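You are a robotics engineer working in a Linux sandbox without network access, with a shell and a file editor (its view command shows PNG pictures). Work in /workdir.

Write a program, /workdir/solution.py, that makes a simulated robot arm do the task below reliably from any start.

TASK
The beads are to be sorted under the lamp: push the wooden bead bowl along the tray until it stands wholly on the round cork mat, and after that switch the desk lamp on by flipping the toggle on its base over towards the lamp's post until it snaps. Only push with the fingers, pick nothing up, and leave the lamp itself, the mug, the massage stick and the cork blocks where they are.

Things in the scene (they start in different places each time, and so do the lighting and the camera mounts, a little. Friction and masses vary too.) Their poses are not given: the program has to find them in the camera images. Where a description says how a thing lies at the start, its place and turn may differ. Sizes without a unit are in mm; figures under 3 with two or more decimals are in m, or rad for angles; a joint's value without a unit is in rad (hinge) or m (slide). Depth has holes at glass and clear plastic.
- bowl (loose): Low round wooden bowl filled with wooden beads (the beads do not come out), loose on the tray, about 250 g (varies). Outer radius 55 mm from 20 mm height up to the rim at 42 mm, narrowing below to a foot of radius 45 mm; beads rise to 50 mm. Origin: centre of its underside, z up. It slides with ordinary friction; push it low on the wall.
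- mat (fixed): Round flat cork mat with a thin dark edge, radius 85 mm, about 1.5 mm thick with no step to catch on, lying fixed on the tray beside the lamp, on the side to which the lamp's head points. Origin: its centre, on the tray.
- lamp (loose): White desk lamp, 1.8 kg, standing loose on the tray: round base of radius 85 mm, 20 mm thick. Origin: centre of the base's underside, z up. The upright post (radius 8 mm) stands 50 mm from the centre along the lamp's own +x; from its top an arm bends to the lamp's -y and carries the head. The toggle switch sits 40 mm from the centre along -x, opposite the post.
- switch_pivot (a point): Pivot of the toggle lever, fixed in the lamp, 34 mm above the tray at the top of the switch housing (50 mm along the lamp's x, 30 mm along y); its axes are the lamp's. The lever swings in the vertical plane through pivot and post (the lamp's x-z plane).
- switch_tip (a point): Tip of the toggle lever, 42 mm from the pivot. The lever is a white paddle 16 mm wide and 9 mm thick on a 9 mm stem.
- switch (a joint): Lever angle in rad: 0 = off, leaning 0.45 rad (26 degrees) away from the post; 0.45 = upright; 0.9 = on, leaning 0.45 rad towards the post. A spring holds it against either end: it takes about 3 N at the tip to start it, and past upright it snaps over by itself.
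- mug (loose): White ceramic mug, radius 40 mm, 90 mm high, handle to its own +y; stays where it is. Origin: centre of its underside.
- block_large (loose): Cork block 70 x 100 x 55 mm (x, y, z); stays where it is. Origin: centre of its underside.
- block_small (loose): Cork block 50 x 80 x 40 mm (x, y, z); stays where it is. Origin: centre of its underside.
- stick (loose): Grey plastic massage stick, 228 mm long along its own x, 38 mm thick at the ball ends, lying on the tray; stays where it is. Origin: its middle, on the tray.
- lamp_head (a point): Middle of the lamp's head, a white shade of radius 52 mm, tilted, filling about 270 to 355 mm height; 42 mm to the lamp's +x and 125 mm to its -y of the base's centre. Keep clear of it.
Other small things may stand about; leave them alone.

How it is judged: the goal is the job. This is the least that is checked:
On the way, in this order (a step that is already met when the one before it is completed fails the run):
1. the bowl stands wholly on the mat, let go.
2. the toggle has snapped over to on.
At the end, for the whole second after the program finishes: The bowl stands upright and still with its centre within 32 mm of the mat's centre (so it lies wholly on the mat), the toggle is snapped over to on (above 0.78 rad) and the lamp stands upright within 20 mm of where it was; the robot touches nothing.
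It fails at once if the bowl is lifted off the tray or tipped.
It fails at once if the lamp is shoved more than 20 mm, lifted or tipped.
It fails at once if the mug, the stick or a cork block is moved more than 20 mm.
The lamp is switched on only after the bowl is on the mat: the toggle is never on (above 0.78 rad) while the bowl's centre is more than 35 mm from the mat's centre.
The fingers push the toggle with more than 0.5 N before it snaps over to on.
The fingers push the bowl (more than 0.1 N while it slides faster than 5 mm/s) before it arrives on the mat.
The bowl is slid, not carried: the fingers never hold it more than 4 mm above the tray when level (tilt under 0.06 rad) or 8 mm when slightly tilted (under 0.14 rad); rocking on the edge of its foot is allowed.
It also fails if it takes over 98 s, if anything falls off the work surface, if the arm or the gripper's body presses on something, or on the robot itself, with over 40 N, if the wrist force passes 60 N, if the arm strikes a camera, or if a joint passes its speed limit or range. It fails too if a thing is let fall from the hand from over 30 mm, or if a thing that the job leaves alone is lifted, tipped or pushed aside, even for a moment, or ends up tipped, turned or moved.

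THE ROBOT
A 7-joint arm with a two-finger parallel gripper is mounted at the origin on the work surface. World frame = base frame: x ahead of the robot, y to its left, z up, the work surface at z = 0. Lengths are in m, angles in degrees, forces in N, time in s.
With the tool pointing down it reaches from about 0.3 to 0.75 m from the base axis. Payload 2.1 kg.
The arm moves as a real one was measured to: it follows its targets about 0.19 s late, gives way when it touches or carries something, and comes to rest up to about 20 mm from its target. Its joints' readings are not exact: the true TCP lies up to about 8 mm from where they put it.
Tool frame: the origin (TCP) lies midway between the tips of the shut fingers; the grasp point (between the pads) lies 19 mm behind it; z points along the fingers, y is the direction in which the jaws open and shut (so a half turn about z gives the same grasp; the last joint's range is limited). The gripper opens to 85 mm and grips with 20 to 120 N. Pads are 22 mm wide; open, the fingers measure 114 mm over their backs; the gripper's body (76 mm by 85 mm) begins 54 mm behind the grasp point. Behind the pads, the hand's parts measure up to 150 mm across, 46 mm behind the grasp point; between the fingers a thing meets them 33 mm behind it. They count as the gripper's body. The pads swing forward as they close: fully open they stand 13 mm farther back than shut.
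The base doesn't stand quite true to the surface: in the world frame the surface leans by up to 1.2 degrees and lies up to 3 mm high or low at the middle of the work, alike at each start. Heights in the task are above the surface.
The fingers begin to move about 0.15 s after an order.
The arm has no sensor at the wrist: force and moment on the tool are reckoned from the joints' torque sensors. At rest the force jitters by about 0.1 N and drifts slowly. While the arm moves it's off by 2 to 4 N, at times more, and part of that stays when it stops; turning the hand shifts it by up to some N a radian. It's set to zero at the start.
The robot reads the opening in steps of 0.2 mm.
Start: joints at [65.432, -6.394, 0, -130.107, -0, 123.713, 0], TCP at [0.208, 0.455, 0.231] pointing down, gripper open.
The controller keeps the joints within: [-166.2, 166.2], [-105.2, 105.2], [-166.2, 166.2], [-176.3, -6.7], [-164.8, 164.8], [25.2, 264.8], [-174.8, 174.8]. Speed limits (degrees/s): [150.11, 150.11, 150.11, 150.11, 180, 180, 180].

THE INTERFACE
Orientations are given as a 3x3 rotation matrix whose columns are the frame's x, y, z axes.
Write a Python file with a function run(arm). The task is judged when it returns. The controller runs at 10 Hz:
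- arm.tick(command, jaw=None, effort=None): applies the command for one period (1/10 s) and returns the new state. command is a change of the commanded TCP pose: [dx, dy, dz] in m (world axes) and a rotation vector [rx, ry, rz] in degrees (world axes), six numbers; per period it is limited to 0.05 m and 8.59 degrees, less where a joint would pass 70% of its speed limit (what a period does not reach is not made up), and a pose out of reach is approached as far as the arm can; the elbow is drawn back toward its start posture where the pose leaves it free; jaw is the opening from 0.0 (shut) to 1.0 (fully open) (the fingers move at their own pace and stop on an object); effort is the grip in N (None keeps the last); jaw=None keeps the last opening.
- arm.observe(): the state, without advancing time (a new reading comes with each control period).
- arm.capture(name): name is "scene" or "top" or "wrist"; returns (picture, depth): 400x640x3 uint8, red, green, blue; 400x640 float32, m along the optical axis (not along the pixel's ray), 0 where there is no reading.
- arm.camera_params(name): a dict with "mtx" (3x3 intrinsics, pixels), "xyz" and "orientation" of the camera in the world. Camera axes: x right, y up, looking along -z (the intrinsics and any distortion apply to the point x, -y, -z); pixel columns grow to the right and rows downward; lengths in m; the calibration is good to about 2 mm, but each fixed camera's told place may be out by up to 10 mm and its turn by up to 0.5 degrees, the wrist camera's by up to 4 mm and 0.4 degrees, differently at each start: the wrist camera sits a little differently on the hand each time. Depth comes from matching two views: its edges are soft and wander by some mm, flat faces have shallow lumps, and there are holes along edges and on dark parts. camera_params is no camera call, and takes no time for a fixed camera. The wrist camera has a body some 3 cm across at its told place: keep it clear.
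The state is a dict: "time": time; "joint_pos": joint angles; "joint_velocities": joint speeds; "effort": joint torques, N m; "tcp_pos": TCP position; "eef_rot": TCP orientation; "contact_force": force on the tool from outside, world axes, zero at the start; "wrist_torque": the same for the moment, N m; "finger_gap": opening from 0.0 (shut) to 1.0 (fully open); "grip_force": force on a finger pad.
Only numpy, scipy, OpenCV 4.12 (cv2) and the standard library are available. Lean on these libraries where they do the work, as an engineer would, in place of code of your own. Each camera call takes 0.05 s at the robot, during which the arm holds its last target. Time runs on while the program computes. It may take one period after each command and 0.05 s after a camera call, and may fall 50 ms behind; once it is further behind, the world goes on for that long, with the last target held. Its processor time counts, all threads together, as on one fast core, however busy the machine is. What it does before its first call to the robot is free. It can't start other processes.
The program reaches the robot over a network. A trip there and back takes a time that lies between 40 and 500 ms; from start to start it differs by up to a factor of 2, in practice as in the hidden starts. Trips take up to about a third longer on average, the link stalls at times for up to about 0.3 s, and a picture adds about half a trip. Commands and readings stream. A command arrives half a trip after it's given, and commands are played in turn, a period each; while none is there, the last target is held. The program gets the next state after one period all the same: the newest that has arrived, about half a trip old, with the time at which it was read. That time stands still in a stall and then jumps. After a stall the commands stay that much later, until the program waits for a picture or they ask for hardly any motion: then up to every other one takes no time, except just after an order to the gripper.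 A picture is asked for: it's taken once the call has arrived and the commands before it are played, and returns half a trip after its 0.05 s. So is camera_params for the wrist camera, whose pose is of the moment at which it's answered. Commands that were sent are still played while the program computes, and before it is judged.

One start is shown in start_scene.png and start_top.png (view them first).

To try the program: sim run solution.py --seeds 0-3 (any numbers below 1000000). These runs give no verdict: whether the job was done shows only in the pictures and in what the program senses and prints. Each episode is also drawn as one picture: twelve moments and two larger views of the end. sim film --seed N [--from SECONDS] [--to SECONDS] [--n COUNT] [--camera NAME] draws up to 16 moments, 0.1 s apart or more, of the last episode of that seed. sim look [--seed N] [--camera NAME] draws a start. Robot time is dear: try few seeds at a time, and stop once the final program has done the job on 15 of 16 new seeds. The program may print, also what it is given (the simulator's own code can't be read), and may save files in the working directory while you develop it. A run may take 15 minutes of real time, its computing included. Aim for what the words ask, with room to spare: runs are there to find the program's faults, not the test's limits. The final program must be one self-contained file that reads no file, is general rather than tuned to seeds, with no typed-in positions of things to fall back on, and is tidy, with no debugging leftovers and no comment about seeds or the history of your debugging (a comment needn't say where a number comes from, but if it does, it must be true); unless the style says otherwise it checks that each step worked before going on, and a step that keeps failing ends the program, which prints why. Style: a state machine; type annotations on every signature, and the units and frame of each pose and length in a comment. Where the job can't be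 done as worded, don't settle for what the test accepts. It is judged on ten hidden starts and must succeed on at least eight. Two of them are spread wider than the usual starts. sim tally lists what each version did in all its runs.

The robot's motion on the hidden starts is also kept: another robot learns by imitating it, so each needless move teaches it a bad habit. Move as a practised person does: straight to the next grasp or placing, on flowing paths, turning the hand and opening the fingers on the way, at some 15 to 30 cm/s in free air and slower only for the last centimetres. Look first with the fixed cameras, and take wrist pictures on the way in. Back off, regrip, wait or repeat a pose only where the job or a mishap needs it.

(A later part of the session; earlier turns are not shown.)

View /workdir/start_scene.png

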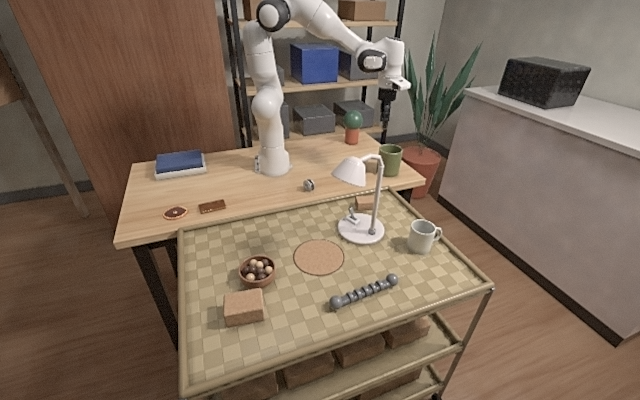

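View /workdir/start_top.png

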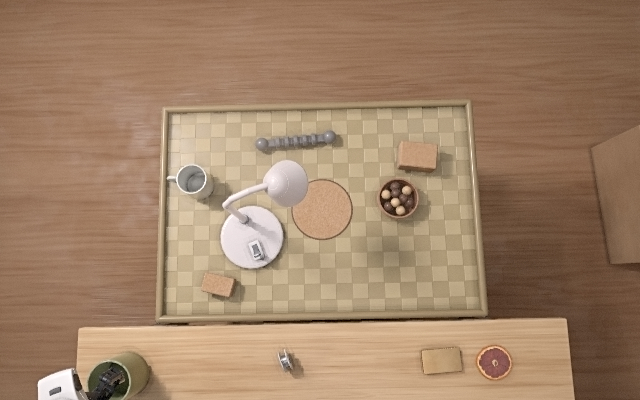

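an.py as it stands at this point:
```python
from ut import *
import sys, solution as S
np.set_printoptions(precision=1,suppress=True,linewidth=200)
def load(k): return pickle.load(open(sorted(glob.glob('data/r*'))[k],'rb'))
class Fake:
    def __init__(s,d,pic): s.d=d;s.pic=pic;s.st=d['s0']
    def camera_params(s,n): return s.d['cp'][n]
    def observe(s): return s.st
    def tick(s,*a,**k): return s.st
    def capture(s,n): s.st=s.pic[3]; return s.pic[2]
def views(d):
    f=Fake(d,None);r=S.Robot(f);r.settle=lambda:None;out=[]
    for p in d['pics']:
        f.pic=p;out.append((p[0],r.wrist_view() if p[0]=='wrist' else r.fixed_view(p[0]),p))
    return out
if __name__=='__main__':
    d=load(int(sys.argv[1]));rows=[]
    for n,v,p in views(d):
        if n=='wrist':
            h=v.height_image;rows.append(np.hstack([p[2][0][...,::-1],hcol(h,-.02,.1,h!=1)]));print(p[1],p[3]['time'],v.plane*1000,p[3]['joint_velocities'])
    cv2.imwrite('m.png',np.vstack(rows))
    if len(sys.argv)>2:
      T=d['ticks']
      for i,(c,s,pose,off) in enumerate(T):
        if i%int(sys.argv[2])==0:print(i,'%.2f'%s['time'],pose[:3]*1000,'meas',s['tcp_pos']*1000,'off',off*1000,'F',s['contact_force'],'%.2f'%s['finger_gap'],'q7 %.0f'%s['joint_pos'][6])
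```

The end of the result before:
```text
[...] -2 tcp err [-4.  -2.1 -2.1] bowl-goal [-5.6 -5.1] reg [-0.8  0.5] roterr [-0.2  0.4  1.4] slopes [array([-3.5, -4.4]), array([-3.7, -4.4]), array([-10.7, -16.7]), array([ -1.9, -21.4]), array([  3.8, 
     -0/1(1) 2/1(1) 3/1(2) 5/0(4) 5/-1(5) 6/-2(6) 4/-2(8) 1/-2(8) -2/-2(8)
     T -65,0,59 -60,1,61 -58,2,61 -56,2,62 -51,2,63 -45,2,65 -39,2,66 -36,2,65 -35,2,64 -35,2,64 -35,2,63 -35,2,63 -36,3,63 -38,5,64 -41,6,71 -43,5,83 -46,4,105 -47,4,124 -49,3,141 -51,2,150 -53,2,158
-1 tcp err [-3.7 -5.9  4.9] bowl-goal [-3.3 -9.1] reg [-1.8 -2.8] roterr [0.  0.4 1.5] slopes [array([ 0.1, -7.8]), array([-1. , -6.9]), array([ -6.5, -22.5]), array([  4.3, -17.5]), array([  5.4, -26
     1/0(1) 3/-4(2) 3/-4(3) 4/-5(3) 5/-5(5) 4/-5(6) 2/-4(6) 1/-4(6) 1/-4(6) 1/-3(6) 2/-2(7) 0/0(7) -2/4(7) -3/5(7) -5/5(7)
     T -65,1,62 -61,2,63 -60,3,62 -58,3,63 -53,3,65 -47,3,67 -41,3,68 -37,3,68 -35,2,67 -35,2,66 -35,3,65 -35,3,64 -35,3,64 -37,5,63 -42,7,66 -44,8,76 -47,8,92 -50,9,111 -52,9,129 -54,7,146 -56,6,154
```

```bash
cd /workdir; python3 -c "
from an import *
for k in (-4,-3,-7,-8):
  d=load(k);T=d['ticks'];v=np.array([t[1]['joint_velocities'] for t in T])/[150,150,150,150,180,180,180];i,j=np.unravel_index(abs(v).argmax(),v.shape)
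  print(k,[p[1] for p in d['pics']],i,'joint',j+1,v[i,j])
  if k==-4:
    for t in T[i-8:i+8]:print(t[2][:3]*1000,np.degrees(t[2][3:]),t[1]['joint_pos'],t[1]['tcp_pos']*1000)
    print(d['lay']['lamp'],d['lay']['mat']*1000,np.degrees(d['lay']['lamp_yaw']))
"
```

View /workdir/pics/film_27_24.png

```text
-4 [0, 0, 43, 79, 107, 144, 144, 144] 92 joint 4 -0.330184562892745
[ 576.4 -144.8   67. ] [-77.   -5.4  24.3] [ -27.6   36.3    8.  -100.8   17.7  121.2   44. ] [ 581.7 -135.3   34.7]
[ 571.4 -139.5   75.7] [-76.2  -5.2  24.1] [ -27.9   35.6    8.  -100.8   17.7  121.1   44. ] [ 583.6 -139.1   41.9]
[ 563.8 -128.8   84. ] [-74.3  -4.7  23.5] [ -28.2   34.6    8.  -100.8   17.7  120.3   44. ] [ 584.  -142.6   52.2]
[ 554.2 -113.1   91.3] [-70.9  -3.7  22.5] [ -28.4   33.4    8.  -101.1   17.7  119.7   44. ] [ 583.8 -144.    62.5]
[544.9 -96.2  96.8] [-66.2  -2.4  21.1] [ -28.4   31.5    8.3 -102.6   17.7  119.6   44. ] [ 580.9 -140.1   73.4]
[536.1 -79.  101.2] [-60.8  -0.8  19.4] [ -28.4   29.1    9.1 -105.1   17.7  119.8   43. ] [ 574.  -128.2   83. ]
[528.  -62.2 104.9] [-54.9   0.9  17.7] [ -28.4   26.    10.5 -108.8   17.9  121.7   40.7] [ 567.5 -112.2   91.3]
[520.7 -46.3 108.1] [-49.    2.5  15.9] [ -28.2   22.5   12.  -113.5   18.2  124.9   37.3] [560.8 -93.8  97.9]
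[514.  -30.9 110.9] [-43.1   4.2  14.1] [ -27.7   19.5   13.1 -117.6   18.6  127.9   34.1] [554.2 -77.8 102.3]
[507.7 -15.7 113.5] [-37.2   5.9  12.4] [ -26.6   15.4   14.5 -123.4   19.2  132.4   29.2] [544.4 -55.7 107. ]
[501.6  -0.4 116. ] [-31.3   7.5  10.6] [ -25.4   12.    15.7 -128.    19.6  136.4   24.9] [535.8 -37.8 110.2]
[495.8  15.5 118.4] [-25.4   9.2   8.8] [ -24.1    9.1   16.6 -131.9   19.9  139.8   21.2] [528.  -22.3 112.8]
[490.   32.3 120.8] [-19.5  10.9   7.1] [ -22.2    5.8   17.6 -136.4   19.9  144.1   16.8] [518.7  -3.6 115.9]
[484.3  50.6 123.1] [-13.7  12.5   5.3] [ -20.3    3.2   18.4 -139.9   19.9  147.6   13.4] [511.4  13.  118.5]
[479.1  69.7 125.2] [-8.3 14.1  3.7] [ -18.4    1.1   19.2 -142.8   19.7  150.7   10.8] [505.   29.1 120.8]
[474.5  89.8 126.9] [-3.7 15.4  2.3] [ -16.2   -1.    20.1 -145.7   18.2  153.9    9.1] [497.9  46.5 123.2]
[0.6 0.1] [574.8 -71.6] 5.110301496070163
-3 [0, 0, 45, 89, 115, 150, 150, 150] 123 joint 5 -0.582045767008548
-7 [0, 0, 44, 71, 101, 136, 136, 136] 38 joint 4 0.37525158831768207
-8 [0, 0, 44, 78, 107, 144, 144, 144] 92 joint 4 -0.48699502208945905
```

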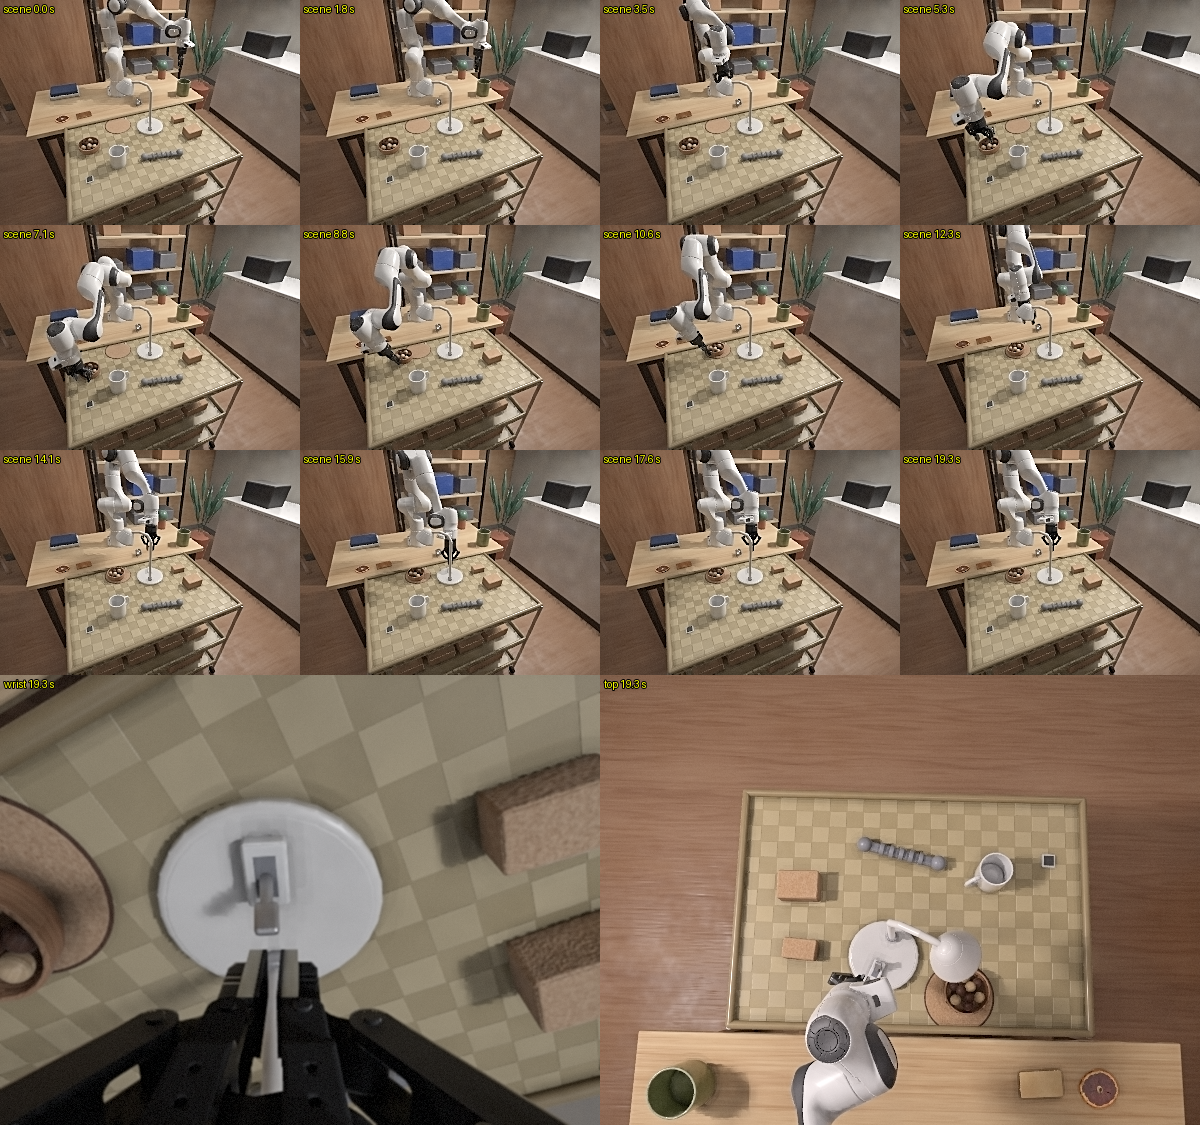

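```bash
cd /workdir; python3 -c "
from an import *
for k in (-4,-3):
  d=load(k);T=d['ticks']
  for i in range(1,len(T)):
    a,b=T[i-1][1],T[i][1];dt=b['time']-a['time'];v=abs(b['joint_velocities']/[150,150,150,150,180,180,180]).max()
    if dt>.13 or dt<.05 or v>.4: print(i,'%.2f dt %.2f'%(b['time'],dt),b['joint_pos'],b['joint_velocities'],T[i][0][:3]*1000,T[i][0][3:])
  print()
"
```

```text
43 5.82 dt 0.54 [-16.8  39.7 -13.6 -87.3  13.2 124.6  41.3] [-0.4 -0.   0.3  0.2 -0.2 -0.1 -0. ] [ 0.1 -1.9 -1.4] [-0. -0.  0.]
79 9.89 dt 0.57 [ -27.5   36.9    8.  -100.8   17.7  121.2   44. ] [ 0.  -0.   0.   0.  -0.   0.   0.1] [ 0.3 -1.5  2.2] [0. 0. 0.]
107 13.07 dt 0.48 [  -7.6   -7.7   27.1 -154.    -5.2  162.4   22. ] [ 1.1 -0.  -1.2 -0.  -0.3 -0.   0.1] [ 1.  -0.3 -3.2] [-0.   0.   0.1]

38 4.88 dt 0.10 [  -7.3   24.   -25.5 -105.4   11.7  120.2   -9. ] [-22.9  49.9  17.   61.3  12.  -16.2   6.6] [13.9 -3.  -6.1] [-0.   0.  -0.3]
39 4.98 dt 0.11 [ -9.7  29.3 -23.6 -98.7  12.7 118.4  -8. ] [-20.4  46.9  17.4  60.5   6.2 -16.3  10.7] [ 9.9 -1.5 -4.4] [-0.   0.  -0.1]
45 5.95 dt 0.47 [-18.5  44.9 -14.4 -76.2  11.7 112.3  -2.9] [-0.5  0.   0.5  0.3 -0.2 -0.1  0.1] [ 1.3 -2.2 -1.4] [ 0. -0.  0.]
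89 10.72 dt 0.47 [ -32.    24.3    2.2 -121.5   19.8  125.3   30.4] [-0.4  0.   0.1 -0.   0.  -0.   0. ] [ 0.3 -1.5  2.2] [0. 0. 0.]
101 11.93 dt 0.11 [ -31.7    0.9    6.4 -138.8   19.8  126.4   26.9] [ 18.1 -61.   14.6 -57.8   0.   28.5 -14.5] [-6.4 25.6  5.2] [-3.4 -2.7  4.9]
102 12.03 dt 0.10 [ -29.5   -5.4    8.  -144.6   19.8  129.4   25.7] [ 25.6 -63.3  17.7 -58.2   0.   31.1 -10. ] [-3.8 26.3  4. ] [-3.5 -2.4  4.8]
103 12.12 dt 0.10 [ -26.6  -11.7    9.9 -150.3   19.8  132.5   25. ] [ 31.3 -62.2  21.8 -54.5   0.   30.5  -3.1] [-0.6 26.7  2.4] [-3.5 -2.   4.6]
115 13.67 dt 0.44 [ -16.9  -18.    39.6 -159.2    1.8  153.7   45.7] [ 0.9 -0.  -0.7 -0.  -0.4 -0.   0.5] [ 0.7 -0.3 -3.2] [-0.  -0.1  0.1]
121 14.27 dt 0.11 [ -18.7  -13.8   39.7 -159.3  -10.4  158.9   54.3] [-28.   25.1  12.8  -0.6 -72.   26.1  48.8] [ 5.1 -2.2 -8.7] [-0.1 -0.3  0.3]
122 14.37 dt 0.10 [ -22.3  -10.9   41.4 -159.3  -18.8  161.6   60. ] [-40.4  30.8  18.5   0.1 -95.8  25.4  66.2] [ 5.5 -2.3 -6.2] [-0.1 -0.2  0.2]
123 14.47 dt 0.10 [ -26.2   -7.7   43.  -159.1  -29.1  163.6   67.2] [ -34.1   33.8    9.7    5.9 -104.8   14.7   73.3] [ 5.6 -2.4 -3.5] [-0.1 -0.1  0.1]
124 14.57 dt 0.10 [ -28.8   -4.3   43.3 -158.1  -39.   164.5   74.1] [-18.4  33.8  -1.8  13.5 -88.3   3.3  61.6] [ 5.  -2.1 -1.1] [-0. -0.  0.]
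```

```bash
cd /workdir; python3 -c "
from an import *
for k in (-2,-1):
  d=load(k);T=d['ticks']
  for i in range(1,len(T)):
    a,b=T[i-1][1],T[i][1];dt=b['time']-a['time'];v=abs(b['joint_velocities']/[150,150,150,150,180,180,180]).max()
    if dt>.13 or dt<.05 or v>.4: print(i,'%.2f dt %.2f'%(b['time'],dt),b['joint_pos'],b['joint_velocities'],T[i][0][:3]*1000,T[i][0][3:])
  print(np.degrees(d['lay']['lamp_yaw']),d['lay']['lamp']*1000)
"
```

```text
43 5.97 dt 0.56 [ -18.6   30.8  -14.1 -101.5   22.4  125.    50.7] [-0.6 -0.   0.4  0.1 -0.2  0.   0. ] [ 0.3 -2.  -1.6] [-0. -0.  0.]
75 9.69 dt 0.62 [ -30.6   35.9    8.6 -105.    24.1  129.6   54.7] [ 0.   0.  -0.  -0.1  0.  -0.   0. ] [-0.2 -1.6  2.2] [0. 0. 0.]
104 13.07 dt 0.56 [  -7.5   -2.8   23.  -148.3  -17.1  160.2   38.8] [ 0.7  0.  -0.4 -0.  -0.   0.   0. ] [ 0.9 -0.4 -3.1] [0.  0.  0.1]
140 16.68 dt 0.13 [   6.8    2.9    5.6 -137.3  -14.9  156.8   31.3] [ 0.8 -5.2 -0.  -2.3  2.5 -2.7 -1.7] [0. 0. 0.] [0. 0. 0.]
-5.528232575475369 [622.3 107.7]
44 6.30 dt 0.66 [-18.5  36.7 -13.1 -91.8  10.2 128.1  33.8] [-0.1 -0.   0.  -0.  -0.  -0.   0. ] [ 0.  -1.2 -2. ] [ 0. -0.  0.]
53 7.06 dt 0.00 [-21.1  38.7 -10.8 -91.2   9.1 128.3  34. ] [-7.3 12.   6.3  2.3 -1.8  6.6  0.1] [-1.7  4.6 -0.2] [ 0. -0.  0.]
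54 7.31 dt 0.25 [-22.4  41.6  -9.3 -91.    8.6 130.8  34.1] [-2.7  8.9  5.2 -0.  -2.5  8.9  2.3] [-1.7  4.6 -0. ] [0.2 0.1 0. ]
88 11.30 dt 0.70 [ -26.7   27.9    8.7 -116.4   18.3  125.8   37.1] [-0. -0. -0. -0. -0. -0. -0.] [ 0.5 -1.5  2.2] [0. 0. 0.]
116 14.57 dt 0.58 [  -4.9  -19.3   34.9 -162.    10.4  156.    21.4] [ 0.4 -0.  -0.4 -0.  -0.4  0.   0.3] [ 0.7 -0.3 -3.1] [ 0.  -0.2  0.2]
124 15.37 dt 0.09 [  -8.9  -13.    36.4 -163.1   -2.1  165.7   28.7] [-43.8  29.1  24.9  -2.3 -72.2  36.1  44.5] [ 6.  -0.1 -3.1] [-0.  -0.2  0.2]
125 15.47 dt 0.11 [ -14.9   -9.7   39.9 -163.1  -11.8  169.3   35. ] [ -64.4   30.6   37.7    0.9 -105.2   29.5   70.9] [ 5.2  0.1 -0.8] [-0. -0.  0.]
126 15.57 dt 0.10 [ -21.8   -6.7   43.9 -162.7  -23.3  171.5   43. ] [ -67.8   29.1   38.7    8.5 -121.8   13.7   86.1] [4.7 0.2 0.4] [ 0.  -0.1  0. ]
127 15.68 dt 0.10 [ -27.7   -3.8   47.1 -161.4  -35.2  172.2   51.6] [ -43.6   27.8   18.4   16.  -106.1    0.9   76.6] [4.6 0.2 1. ] [ 0.  -0.1 -0. ]
146 17.57 dt 0.12 [  -7.8    5.2   24.2 -152.4  -34.1  171.5   47.8] [ 12.  -18.7   1.9 -13.4  89.9  -0.1 -71.6] [-0.3 -0.  10.6] [-0.  0.  0.]
147 17.68 dt 0.10 [  -6.2    2.6   24.3 -153.8  -24.   171.1   39.8] [ 20.  -32.7   0.  -12.9 102.9 -13.2 -80.6] [-0.1 -0.   5.2] [0. 0. 0.]
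148 17.77 dt 0.10 [  -3.8   -1.1   23.9 -154.8  -15.   168.8   33. ] [ 27.3 -41.3  -7.9  -7.6  73.  -28.8 -53.4] [-0.  -0.   3.6] [ 0. -0. -0.]
2.0286876422132107 [501.8 163.1]
```

```bash
cd /workdir; cat > ikm.py <<'E'
from an import *
from scipy.spatial.transform import Rotation as Ro
def jac(T):
    p=T[-1][:3,3]+.2804*T[-1][:3,2];return p,np.array([np.r_[np.cross(t[:3,2],p-t[:3,3]),t[:3,2]] for t in T]).T
q0=np.array([65.432,-6.394,0,-130.107,0,123.713,0])
def ik(q,pose,W,k):
    R=S.rotation(pose)
    for it in range(3):
        T=fk(q);p,J=jac(T);e=np.r_[pose[:3]-p,(R*Ro.from_matrix(T[-1][:3,:3]).inv()).as_rotvec()]
        Ji=J.T@np.linalg.inv(J@J.T+1e-5*np.eye(6));n=W*np.radians(q0-q)*(k if it==0 else 0)
        q=q+np.degrees(Ji@e+(np.eye(7)-Ji@J)@n)
    return q
if __name__=='__main__':
  D=[load(k) for k in(-1,-3,-4)]
  for W in (np.ones(7),np.eye(7)[2],np.array([0,1,1,1,1,1,0]),np.array([0,0,1,0,1,0,0])):
    for k in (.03,.06,.1,.2):
      r=[]
      for d in D:
        q=q0.copy();Q=[]
        for t in d['ticks']:q=ik(q,t[2],W,k);Q.append(q)
        r.append(np.abs(np.array(Q)[:-5]-[t[1]['joint_pos'] for t in d['ticks'][5:]]).mean())
      print(W,k,np.array(r))
E
OMP_NUM_THREADS=1 python3 ikm.py
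```

```text
[1. 1. 1. 1. 1. 1. 1.] 0.03 [10.7 10.7 10.1]
[1. 1. 1. 1. 1. 1. 1.] 0.06 [11.5 10.9 10.8]
[1. 1. 1. 1. 1. 1. 1.] 0.1 [12.  11.2 11.2]
[1. 1. 1. 1. 1. 1. 1.] 0.2 [12.6 11.6 11.6]
[0. 0. 1. 0. 0. 0. 0.] 0.03 [4.4 6.7 4.7]
[0. 0. 1. 0. 0. 0. 0.] 0.06 [2.7 4.  3.1]
[0. 0. 1. 0. 0. 0. 0.] 0.1 [2.6 3.  2.3]
[0. 0. 1. 0. 0. 0. 0.] 0.2 [4.5 4.5 3.5]
[0 1 1 1 1 1 0] 0.03 [3.  4.2 3.3]
[0 1 1 1 1 1 0] 0.06 [1.5 2.4 1.7]
[0 1 1 1 1 1 0] 0.1 [2.9 3.5 2.4]
[0 1 1 1 1 1 0] 0.2 [4.7 5.3 4. ]
[0 0 1 0 1 0 0] 0.03 [3.3 5.  3.5]
[0 0 1 0 1 0 0] 0.06 [1.6 2.6 1.7]
[0 0 1 0 1 0 0] 0.1 [2.9 3.2 2.3]
[0 0 1 0 1 0 0] 0.2 [4.8 5.2 4.1]
```

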